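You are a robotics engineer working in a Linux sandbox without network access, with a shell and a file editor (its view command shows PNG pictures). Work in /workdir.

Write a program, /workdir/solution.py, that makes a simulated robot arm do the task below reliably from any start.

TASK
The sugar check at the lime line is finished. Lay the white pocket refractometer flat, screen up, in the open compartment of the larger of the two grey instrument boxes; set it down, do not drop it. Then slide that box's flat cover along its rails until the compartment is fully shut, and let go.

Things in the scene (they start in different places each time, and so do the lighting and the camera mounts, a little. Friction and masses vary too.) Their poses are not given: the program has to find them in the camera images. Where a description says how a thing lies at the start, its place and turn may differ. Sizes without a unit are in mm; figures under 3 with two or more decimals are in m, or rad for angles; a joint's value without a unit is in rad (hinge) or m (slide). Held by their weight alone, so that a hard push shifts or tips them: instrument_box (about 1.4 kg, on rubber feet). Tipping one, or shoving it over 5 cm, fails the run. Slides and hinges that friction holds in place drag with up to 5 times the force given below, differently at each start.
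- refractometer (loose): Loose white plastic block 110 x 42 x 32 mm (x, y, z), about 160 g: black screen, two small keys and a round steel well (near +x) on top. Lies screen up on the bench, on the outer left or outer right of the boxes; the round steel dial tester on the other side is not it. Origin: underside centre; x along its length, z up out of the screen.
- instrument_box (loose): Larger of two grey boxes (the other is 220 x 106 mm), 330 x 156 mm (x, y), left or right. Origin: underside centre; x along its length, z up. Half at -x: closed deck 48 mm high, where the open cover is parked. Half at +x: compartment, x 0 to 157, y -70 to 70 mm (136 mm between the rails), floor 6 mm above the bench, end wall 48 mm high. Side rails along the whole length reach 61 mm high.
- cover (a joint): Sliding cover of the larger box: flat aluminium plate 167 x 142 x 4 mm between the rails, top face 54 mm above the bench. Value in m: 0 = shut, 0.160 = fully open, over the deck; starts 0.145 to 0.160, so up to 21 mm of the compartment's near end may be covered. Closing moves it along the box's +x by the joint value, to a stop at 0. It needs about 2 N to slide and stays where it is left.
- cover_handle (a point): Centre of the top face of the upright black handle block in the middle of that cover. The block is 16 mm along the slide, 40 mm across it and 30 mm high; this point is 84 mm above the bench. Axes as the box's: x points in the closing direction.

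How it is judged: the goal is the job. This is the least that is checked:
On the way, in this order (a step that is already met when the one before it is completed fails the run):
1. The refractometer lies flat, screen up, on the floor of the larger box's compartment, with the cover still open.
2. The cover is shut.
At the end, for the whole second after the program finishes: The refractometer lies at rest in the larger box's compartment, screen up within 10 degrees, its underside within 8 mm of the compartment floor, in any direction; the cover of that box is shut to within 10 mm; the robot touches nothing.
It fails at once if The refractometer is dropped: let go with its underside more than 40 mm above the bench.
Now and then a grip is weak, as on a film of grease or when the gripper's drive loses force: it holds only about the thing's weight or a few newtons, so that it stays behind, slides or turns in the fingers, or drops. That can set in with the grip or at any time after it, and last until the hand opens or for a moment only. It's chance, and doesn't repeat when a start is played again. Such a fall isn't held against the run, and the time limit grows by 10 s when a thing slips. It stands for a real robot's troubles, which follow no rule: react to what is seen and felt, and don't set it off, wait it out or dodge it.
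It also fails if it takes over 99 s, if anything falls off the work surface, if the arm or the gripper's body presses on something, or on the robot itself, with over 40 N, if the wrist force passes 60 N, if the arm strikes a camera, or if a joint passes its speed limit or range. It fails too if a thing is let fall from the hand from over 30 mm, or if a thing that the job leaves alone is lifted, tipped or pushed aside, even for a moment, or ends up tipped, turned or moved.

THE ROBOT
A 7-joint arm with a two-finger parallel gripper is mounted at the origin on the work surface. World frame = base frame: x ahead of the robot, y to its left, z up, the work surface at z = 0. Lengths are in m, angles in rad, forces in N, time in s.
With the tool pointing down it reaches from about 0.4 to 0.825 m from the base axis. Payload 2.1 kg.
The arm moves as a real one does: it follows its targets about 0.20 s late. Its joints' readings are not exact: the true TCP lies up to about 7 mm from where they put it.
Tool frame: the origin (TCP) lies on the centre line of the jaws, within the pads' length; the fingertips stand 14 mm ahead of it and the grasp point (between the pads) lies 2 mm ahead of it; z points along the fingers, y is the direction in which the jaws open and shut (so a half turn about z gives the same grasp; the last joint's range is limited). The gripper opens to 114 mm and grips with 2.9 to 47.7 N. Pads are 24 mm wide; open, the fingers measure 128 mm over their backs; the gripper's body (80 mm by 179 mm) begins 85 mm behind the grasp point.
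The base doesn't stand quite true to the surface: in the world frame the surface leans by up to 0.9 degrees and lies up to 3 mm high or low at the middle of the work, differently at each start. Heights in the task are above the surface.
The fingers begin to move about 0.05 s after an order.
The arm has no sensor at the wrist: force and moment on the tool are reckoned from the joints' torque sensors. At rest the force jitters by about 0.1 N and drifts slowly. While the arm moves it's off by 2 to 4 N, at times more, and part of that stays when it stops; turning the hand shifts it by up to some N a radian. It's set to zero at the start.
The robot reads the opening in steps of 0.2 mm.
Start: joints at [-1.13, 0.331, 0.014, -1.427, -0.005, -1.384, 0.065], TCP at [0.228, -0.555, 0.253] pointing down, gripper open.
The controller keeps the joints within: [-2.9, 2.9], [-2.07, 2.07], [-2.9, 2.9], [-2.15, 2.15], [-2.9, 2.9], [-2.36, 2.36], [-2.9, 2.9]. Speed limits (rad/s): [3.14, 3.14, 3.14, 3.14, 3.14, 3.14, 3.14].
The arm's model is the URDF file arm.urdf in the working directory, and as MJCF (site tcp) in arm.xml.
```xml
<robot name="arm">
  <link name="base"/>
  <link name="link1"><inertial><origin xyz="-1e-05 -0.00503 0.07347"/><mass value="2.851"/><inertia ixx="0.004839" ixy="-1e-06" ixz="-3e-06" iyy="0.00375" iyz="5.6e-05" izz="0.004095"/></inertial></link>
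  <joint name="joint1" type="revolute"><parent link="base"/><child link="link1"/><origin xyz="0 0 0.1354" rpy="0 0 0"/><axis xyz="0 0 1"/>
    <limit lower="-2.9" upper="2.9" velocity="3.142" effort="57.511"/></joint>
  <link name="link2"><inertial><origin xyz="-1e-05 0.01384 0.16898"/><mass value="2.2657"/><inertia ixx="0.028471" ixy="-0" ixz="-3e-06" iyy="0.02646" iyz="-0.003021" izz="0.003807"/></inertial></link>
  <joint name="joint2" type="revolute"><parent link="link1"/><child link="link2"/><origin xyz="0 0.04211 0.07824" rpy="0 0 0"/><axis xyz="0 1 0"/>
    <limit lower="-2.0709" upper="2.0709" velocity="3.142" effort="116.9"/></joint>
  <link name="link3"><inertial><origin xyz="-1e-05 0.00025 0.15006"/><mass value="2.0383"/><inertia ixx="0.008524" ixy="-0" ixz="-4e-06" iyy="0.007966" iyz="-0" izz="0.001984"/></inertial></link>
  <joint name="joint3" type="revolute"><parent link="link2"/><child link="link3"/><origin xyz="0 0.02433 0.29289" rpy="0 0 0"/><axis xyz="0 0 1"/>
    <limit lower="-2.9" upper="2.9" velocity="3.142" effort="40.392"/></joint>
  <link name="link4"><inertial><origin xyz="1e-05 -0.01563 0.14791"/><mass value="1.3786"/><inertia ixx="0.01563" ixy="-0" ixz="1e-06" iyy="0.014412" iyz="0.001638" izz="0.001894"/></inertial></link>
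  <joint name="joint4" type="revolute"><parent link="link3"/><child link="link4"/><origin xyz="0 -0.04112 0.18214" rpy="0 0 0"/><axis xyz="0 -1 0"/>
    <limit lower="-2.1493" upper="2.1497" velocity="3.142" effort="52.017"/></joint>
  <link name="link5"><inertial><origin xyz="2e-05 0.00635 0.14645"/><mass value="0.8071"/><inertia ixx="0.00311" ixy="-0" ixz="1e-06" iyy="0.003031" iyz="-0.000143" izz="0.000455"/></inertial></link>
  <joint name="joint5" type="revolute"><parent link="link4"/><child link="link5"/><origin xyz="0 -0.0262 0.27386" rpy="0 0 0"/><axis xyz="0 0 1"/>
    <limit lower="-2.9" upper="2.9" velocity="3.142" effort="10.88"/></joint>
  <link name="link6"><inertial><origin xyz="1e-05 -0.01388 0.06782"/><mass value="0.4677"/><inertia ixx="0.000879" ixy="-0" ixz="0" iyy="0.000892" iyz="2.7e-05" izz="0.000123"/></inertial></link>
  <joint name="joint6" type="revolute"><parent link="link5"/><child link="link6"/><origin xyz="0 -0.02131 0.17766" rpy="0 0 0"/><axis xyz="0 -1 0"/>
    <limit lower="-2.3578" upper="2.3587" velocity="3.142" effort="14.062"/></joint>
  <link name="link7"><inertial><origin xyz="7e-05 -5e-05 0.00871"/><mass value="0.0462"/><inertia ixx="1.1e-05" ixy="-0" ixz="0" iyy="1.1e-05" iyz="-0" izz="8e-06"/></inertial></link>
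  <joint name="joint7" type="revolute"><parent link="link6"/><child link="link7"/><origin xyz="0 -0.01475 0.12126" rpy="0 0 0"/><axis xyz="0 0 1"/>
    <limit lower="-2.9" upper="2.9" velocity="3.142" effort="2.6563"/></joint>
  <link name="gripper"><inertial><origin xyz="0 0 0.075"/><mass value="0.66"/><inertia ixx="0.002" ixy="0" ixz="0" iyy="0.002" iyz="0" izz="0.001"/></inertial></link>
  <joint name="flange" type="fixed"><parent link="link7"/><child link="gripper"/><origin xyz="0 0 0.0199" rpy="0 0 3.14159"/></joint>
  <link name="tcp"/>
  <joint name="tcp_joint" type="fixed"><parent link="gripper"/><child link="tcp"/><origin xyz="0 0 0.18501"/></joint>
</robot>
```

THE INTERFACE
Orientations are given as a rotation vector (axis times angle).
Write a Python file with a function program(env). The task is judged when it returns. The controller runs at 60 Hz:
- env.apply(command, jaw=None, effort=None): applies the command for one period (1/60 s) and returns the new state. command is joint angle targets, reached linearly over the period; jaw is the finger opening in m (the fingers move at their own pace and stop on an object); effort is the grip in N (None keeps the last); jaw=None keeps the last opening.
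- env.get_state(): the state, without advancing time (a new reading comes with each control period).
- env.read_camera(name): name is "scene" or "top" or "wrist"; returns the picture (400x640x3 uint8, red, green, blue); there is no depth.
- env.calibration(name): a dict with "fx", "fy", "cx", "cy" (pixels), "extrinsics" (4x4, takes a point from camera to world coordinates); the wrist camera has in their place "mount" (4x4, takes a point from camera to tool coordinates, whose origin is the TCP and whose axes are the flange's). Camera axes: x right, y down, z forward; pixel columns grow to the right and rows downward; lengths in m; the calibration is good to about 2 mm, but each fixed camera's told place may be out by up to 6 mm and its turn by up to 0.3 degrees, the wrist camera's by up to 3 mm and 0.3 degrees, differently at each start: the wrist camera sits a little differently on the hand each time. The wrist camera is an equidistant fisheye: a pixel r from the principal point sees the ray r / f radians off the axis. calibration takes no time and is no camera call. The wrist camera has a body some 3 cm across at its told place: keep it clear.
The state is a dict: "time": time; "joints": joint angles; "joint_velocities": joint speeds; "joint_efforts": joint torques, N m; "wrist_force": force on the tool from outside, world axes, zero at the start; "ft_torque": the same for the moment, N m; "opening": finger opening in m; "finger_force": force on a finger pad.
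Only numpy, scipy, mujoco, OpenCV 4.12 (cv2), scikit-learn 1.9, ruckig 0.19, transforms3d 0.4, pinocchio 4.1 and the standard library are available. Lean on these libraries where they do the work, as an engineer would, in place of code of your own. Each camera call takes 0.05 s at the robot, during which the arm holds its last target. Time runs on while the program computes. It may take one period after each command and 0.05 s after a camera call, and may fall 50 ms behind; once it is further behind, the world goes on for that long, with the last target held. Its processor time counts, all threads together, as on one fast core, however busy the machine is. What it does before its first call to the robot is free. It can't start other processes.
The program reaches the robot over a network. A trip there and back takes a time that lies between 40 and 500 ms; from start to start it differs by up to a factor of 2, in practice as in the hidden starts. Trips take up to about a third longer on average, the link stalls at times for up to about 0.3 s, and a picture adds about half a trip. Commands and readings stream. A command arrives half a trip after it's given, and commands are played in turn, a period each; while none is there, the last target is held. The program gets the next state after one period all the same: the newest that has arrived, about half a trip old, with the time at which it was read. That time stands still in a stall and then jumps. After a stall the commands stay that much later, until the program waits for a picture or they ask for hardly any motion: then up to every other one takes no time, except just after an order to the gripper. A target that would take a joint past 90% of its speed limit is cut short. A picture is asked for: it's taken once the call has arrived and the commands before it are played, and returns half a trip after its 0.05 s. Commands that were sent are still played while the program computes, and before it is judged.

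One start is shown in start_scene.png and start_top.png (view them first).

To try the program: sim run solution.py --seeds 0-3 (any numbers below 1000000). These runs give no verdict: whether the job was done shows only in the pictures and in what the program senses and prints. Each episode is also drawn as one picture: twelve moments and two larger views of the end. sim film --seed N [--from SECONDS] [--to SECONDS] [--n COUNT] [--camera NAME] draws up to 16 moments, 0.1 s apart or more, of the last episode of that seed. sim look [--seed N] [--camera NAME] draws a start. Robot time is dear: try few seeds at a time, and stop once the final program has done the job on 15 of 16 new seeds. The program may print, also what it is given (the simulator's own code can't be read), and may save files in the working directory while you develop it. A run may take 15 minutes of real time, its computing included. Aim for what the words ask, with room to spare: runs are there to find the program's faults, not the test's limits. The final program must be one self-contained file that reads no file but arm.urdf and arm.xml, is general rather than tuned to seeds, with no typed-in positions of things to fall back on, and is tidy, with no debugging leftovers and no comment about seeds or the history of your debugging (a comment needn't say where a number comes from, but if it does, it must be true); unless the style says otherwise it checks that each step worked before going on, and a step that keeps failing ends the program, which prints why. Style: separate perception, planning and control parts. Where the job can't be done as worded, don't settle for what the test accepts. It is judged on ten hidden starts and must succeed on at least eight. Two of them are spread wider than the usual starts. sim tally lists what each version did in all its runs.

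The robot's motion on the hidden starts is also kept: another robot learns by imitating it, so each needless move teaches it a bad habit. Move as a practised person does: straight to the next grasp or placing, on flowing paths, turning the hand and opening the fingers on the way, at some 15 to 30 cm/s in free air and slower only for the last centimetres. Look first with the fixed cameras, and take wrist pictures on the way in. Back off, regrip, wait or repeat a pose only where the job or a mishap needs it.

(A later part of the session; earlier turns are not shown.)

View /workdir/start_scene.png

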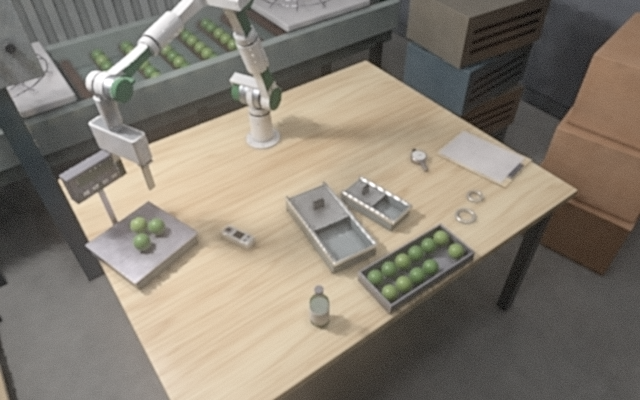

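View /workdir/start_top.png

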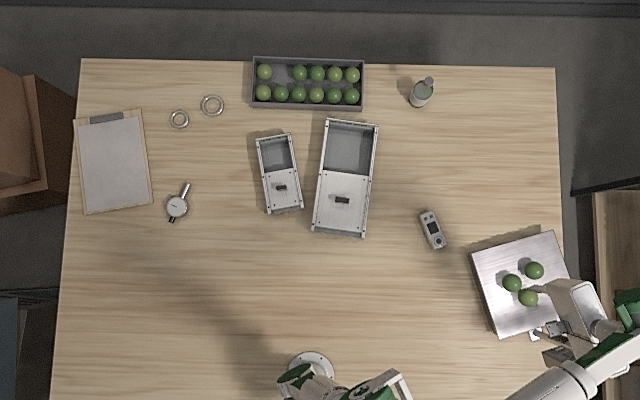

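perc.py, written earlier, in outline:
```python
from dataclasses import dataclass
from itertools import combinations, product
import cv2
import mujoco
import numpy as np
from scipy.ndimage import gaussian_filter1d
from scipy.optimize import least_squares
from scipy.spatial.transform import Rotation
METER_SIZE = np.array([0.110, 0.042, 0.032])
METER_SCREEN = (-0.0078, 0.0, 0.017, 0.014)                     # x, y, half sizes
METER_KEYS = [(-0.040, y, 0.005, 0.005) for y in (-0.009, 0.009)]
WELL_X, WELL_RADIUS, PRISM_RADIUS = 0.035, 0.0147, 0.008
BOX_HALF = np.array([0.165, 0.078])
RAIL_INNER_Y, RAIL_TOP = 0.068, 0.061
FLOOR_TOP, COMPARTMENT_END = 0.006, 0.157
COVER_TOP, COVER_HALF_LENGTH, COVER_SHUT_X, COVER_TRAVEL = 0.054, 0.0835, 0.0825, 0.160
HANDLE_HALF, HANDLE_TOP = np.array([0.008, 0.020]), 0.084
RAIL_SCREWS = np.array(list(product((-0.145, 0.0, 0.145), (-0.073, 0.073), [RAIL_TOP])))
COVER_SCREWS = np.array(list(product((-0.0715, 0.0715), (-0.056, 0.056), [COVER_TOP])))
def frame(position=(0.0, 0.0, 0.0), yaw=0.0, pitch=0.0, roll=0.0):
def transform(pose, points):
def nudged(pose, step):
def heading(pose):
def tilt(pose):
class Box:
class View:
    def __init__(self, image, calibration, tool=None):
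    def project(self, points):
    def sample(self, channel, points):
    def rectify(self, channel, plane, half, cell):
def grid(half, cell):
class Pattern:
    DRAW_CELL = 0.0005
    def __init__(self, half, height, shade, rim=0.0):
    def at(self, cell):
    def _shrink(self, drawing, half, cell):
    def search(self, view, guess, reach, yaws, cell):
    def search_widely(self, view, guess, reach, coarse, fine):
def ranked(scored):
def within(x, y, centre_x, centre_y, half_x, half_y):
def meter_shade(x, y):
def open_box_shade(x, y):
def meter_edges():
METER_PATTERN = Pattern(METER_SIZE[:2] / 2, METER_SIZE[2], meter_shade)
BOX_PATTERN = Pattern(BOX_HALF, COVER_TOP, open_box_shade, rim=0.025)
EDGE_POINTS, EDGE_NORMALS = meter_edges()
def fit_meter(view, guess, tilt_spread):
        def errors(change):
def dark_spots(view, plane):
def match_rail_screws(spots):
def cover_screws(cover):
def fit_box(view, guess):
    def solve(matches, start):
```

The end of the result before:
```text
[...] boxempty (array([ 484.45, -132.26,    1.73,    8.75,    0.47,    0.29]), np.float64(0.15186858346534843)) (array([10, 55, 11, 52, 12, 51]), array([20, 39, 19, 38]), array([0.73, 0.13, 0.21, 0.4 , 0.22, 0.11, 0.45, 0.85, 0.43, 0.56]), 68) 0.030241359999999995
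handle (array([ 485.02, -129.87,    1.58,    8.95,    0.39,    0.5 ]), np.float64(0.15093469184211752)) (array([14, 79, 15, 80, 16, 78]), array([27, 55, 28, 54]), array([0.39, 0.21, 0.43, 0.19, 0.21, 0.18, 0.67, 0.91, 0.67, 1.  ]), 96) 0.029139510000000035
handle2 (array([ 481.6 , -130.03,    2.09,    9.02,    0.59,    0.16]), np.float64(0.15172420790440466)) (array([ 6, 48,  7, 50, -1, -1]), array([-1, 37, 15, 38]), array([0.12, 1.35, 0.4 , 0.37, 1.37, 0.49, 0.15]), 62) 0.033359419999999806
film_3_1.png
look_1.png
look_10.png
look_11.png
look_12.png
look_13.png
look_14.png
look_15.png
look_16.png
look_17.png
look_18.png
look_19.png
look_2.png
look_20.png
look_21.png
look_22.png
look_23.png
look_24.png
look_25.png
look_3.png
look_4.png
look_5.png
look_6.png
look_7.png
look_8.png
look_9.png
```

```bash
cd /workdir; cat > t2.py <<'E'
import pickle,time,glob,numpy as np,cv2
cv2.setNumThreads(1)
import perc as S
cal=pickle.load(open('data/explore1.pkl','rb'))['cal']['top']
cal['extrinsics'][1,3]=-.05
out=[]
for i in [1,2,3,4,5,6]+list(range(8,26)):
    im=cv2.imread(f'pics/look_{i}.png');v=S.View(im[:,:,::-1],cal);g=S.frame((.6,0,0))
    sb,B=S.BOX_PATTERN.search_widely(v,g,.45,.010,.003);sm,M=S.METER_PATTERN.search_widely(v,g,.55,.005,.002)
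    def second(pat,P,reach,c):
        L=pat.search(v,g,reach,np.radians(np.arange(0,360,12)),c)
        o=[s for s,p in L if np.linalg.norm(p[:3,3]-P[:3,3])>.03]; f=[s for s,p in L if np.linalg.norm(p[:3,3]-P[:3,3])<.03 and p[:3,0]@P[:3,0]<0]
        return '%.2f/%.2f/flip %.2f'%(L[0][0],o[0],max(f+[0]))
    print(i,'%.2f'%sb,second(S.BOX_PATTERN,B,.45,.01),np.round(B[:2,3],2),round(np.degrees(S.heading(B))),'| %.2f'%sm,second(S.METER_PATTERN,M,.55,.005),np.round(M[:2,3],2))
    for P,h,z in((B,S.BOX_HALF,.061),(M,S.METER_SIZE[:2]/2,.032)):
        c=v.project(S.transform(P,[[h[0]*a,h[1]*b,z] for a,b in((1,1),(-1,1),(-1,-1),(1,-1),(1.3,0))]))
        cv2.polylines(im,[np.int32(c*16)],True,(0,0,255),1,cv2.LINE_AA,4)
    out.append(im[40:300,110:560])
cv2.imwrite('m.png',np.vstack([np.hstack(out[i:i+4]) for i in range(0,24,4)]))
E
python3 t2.py
cat > t3.py <<'E'
import pickle,numpy as np
d=pickle.load(open('data/explore1.pkl','rb'));L=d['log'][464:925]
C=np.array([l[1] for l in L]);Q=np.array([l[2]['joints'] for l in L])
np.set_printoptions(precision=2,suppress=True,linewidth=200)
for j in (0,1,3,5):
    e=[np.std(Q[50:,j]-C[50-k:len(C)-k,j]) for k in range(18,34)];print(j,np.array(e)*1e3)
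E
python3 t3.py
```

View /workdir/m.png

```text
1 0.87 0.89/0.59/flip 0.00 [0.6 0.1] -11 | 0.85 0.85/0.73/flip 0.66 [0.6  0.26]
2 0.89 0.91/0.64/flip 0.00 [ 0.48 -0.14] 9 | 0.90 0.89/0.80/flip 0.72 [ 0.45 -0.35]
3 0.85 0.82/0.59/flip 0.00 [0.56 0.02] -7 | 0.94 0.90/0.73/flip 0.73 [ 0.53 -0.51]
4 0.83 0.82/0.60/flip 0.00 [ 0.61 -0.11] 2 | 0.83 0.83/0.72/flip 0.00 [0.56 0.28]
5 0.85 0.85/0.59/flip 0.00 [0.52 0.04] -6 | 0.88 0.83/0.72/flip 0.00 [ 0.53 -0.43]
6 0.87 0.86/0.61/flip 0.00 [ 0.51 -0.22] -3 | 0.81 0.76/0.75/flip 0.00 [0.52 0.33]
8 0.87 0.87/0.57/flip 0.00 [0.5  0.18] -3 | 0.93 0.85/0.74/flip 0.72 [ 0.61 -0.29]
9 0.83 0.78/0.61/flip 0.00 [ 0.56 -0.09] -6 | 0.90 0.86/0.73/flip 0.00 [0.43 0.27]
10 0.90 0.86/0.73/flip 0.00 [0.56 0.17] 6 | 0.86 0.83/0.71/flip 0.66 [0.42 0.44]
11 0.84 0.82/0.56/flip 0.00 [ 0.49 -0.1 ] 6 | 0.93 0.91/0.73/flip 0.67 [ 0.5  -0.36]
12 0.87 0.84/0.65/flip 0.00 [ 0.54 -0.01] -4 | 0.92 0.86/0.76/flip 0.00 [ 0.58 -0.33]
13 0.85 0.84/0.59/flip 0.00 [ 0.53 -0.02] -9 | 0.89 0.79/0.74/flip 0.67 [ 0.52 -0.33]
14 0.86 0.84/0.60/flip 0.00 [ 0.53 -0.26] -6 | 0.89 0.85/0.72/flip 0.69 [0.47 0.34]
15 0.87 0.87/0.59/flip 0.00 [ 0.57 -0.1 ] -3 | 0.63 0.71/0.68/flip 0.66 [ 0.5  -0.11]
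16 0.82 0.79/0.69/flip 0.00 [ 0.6  -0.23] 7 | 0.86 0.82/0.81/flip 0.00 [0.43 0.26]
17 0.88 0.86/0.59/flip 0.00 [0.53 0.01] -7 | 0.70 0.75/0.71/flip 0.73 [0.46 0.01]
18 0.88 0.88/0.60/flip 0.00 [ 0.54 -0.3 ] -3 | 0.85 0.80/0.75/flip 0.00 [0.42 0.36]
19 0.84 0.84/0.56/flip 0.00 [0.59 0.01] -5 | 0.88 0.79/0.73/flip 0.00 [0.52 0.33]
20 0.87 0.87/0.60/flip 0.00 [ 0.51 -0.09] -6 | 0.92 0.84/0.76/flip 0.00 [ 0.49 -0.33]
21 0.90 0.89/0.62/flip 0.00 [ 0.55 -0.14] -8 | 0.89 0.81/0.72/flip 0.64 [ 0.6  -0.38]
22 0.90 0.91/0.64/flip 0.00 [ 0.5  -0.09] 0 | 0.86 0.85/0.75/flip 0.00 [0.56 0.29]
23 0.81 0.81/0.59/flip 0.00 [0.57 0.01] -9 | 0.87 0.80/0.79/flip 0.00 [0.44 0.3 ]
24 0.83 0.79/0.56/flip 0.00 [ 0.48 -0.19] 4 | 0.93 0.83/0.75/flip 0.00 [ 0.63 -0.4 ]
25 0.87 0.86/0.58/flip 0.00 [0.48 0.08] -8 | 0.94 0.94/0.72/flip 0.71 [ 0.49 -0.4 ]
0 [24.04 20.58 17.09 13.59 10.09  6.6   3.29  1.98  4.81  8.3  11.89 15.52 19.17 22.82 26.48 30.13]
1 [12.1  10.59  9.08  7.59  6.13  4.74  3.54  2.77  2.82  3.66  4.89  6.29  7.76  9.26 10.77 12.29]
3 [10.99  9.72  8.45  7.18  5.93  4.72  3.6   2.7   2.31  2.68  3.57  4.7   5.93  7.21  8.51  9.82]
5 [18.39 15.87 13.37 10.93  8.62  6.56  5.09  4.81  5.88  7.75  9.98 12.36 14.82 17.31 19.82 22.32]
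```

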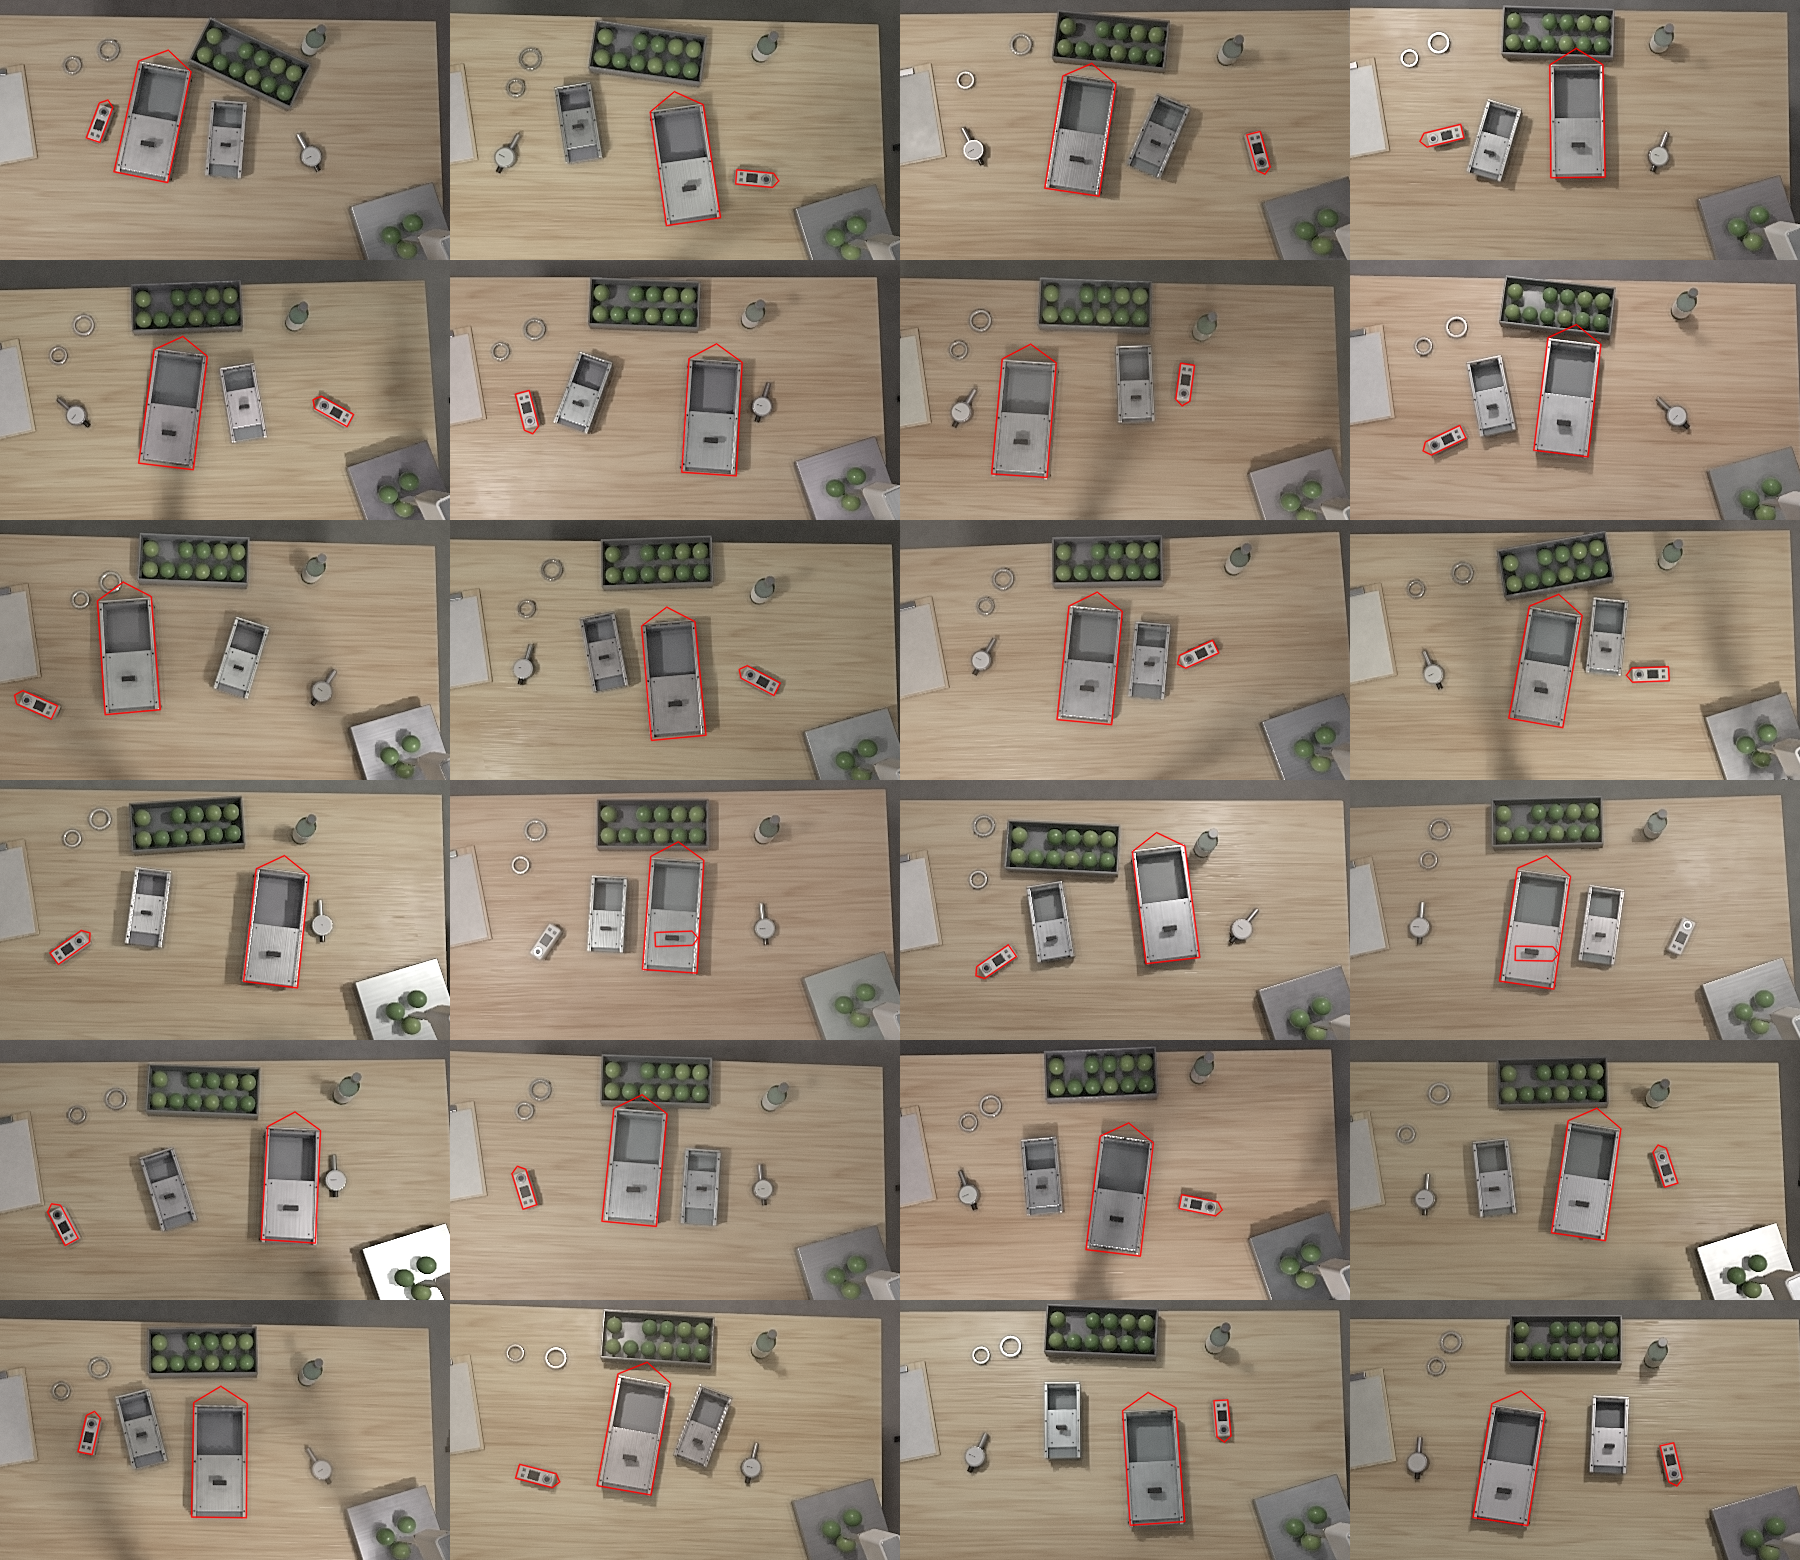

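```bash
cd /workdir; python3 -c "
import cv2,numpy as np
o=[]
for i,(u,v) in ((15,(207,200)),(17,(442,197)),(6,(188,190)),(4,(206,176))):
    im=cv2.imread(f'pics/look_{i}.png')[v-30:v+30,u-30:u+30];f=im.astype('f4');w=(f[...,2]-f[...,0])/(f.mean(2)+10)
    o.append(np.vstack([cv2.resize(x,None,fx=7,fy=7,interpolation=cv2.INTER_CUBIC) for x in(im,cv2.cvtColor(np.uint8(np.clip(w*500+30,0,255)),8))]))
cv2.imwrite('m.png',np.hstack(o))
import pickle,glob,perc as S
for f in sorted(glob.glob('data/start*')):
    d=pickle.load(open(f,'rb'));cv2.imwrite('m2.png',d['scene'][:,:,::-1])
d=pickle.load(open('data/explore1.pkl','rb'));cv2.imwrite('m2.png',cv2.resize(d['pics'][8]['im'][:,:,::-1],None,fx=2,fy=2))
v=S.View(d['pics'][8]['im'],d['cal']['scene']);t=S.View(d['pics'][0]['im'],d['cal']['top'])
for z in (0,.1,.12,.14,.16,.18):print(z,v.project(np.array([.81,-.37,z]))*2,t.project(np.array([.81,-.37,z])))
"
```

View /workdir/m.png

View /workdir/m2.png

```text
0 [602.44508702 644.4118392 ] [423.78906316 101.54958368]
0.1 [598.25755701 603.00918341] [433.32361396  90.34757834]
0.12 [597.36583964 594.19265736] [435.43247217  87.86991144]
0.14 [596.45467229 585.18382682] [437.61711298  85.30320866]
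0.16 [595.52341158 575.97633064] [439.88169606  82.64258287]
0.18 [594.57138545 566.563524  ] [442.23069115  79.88278264]
```

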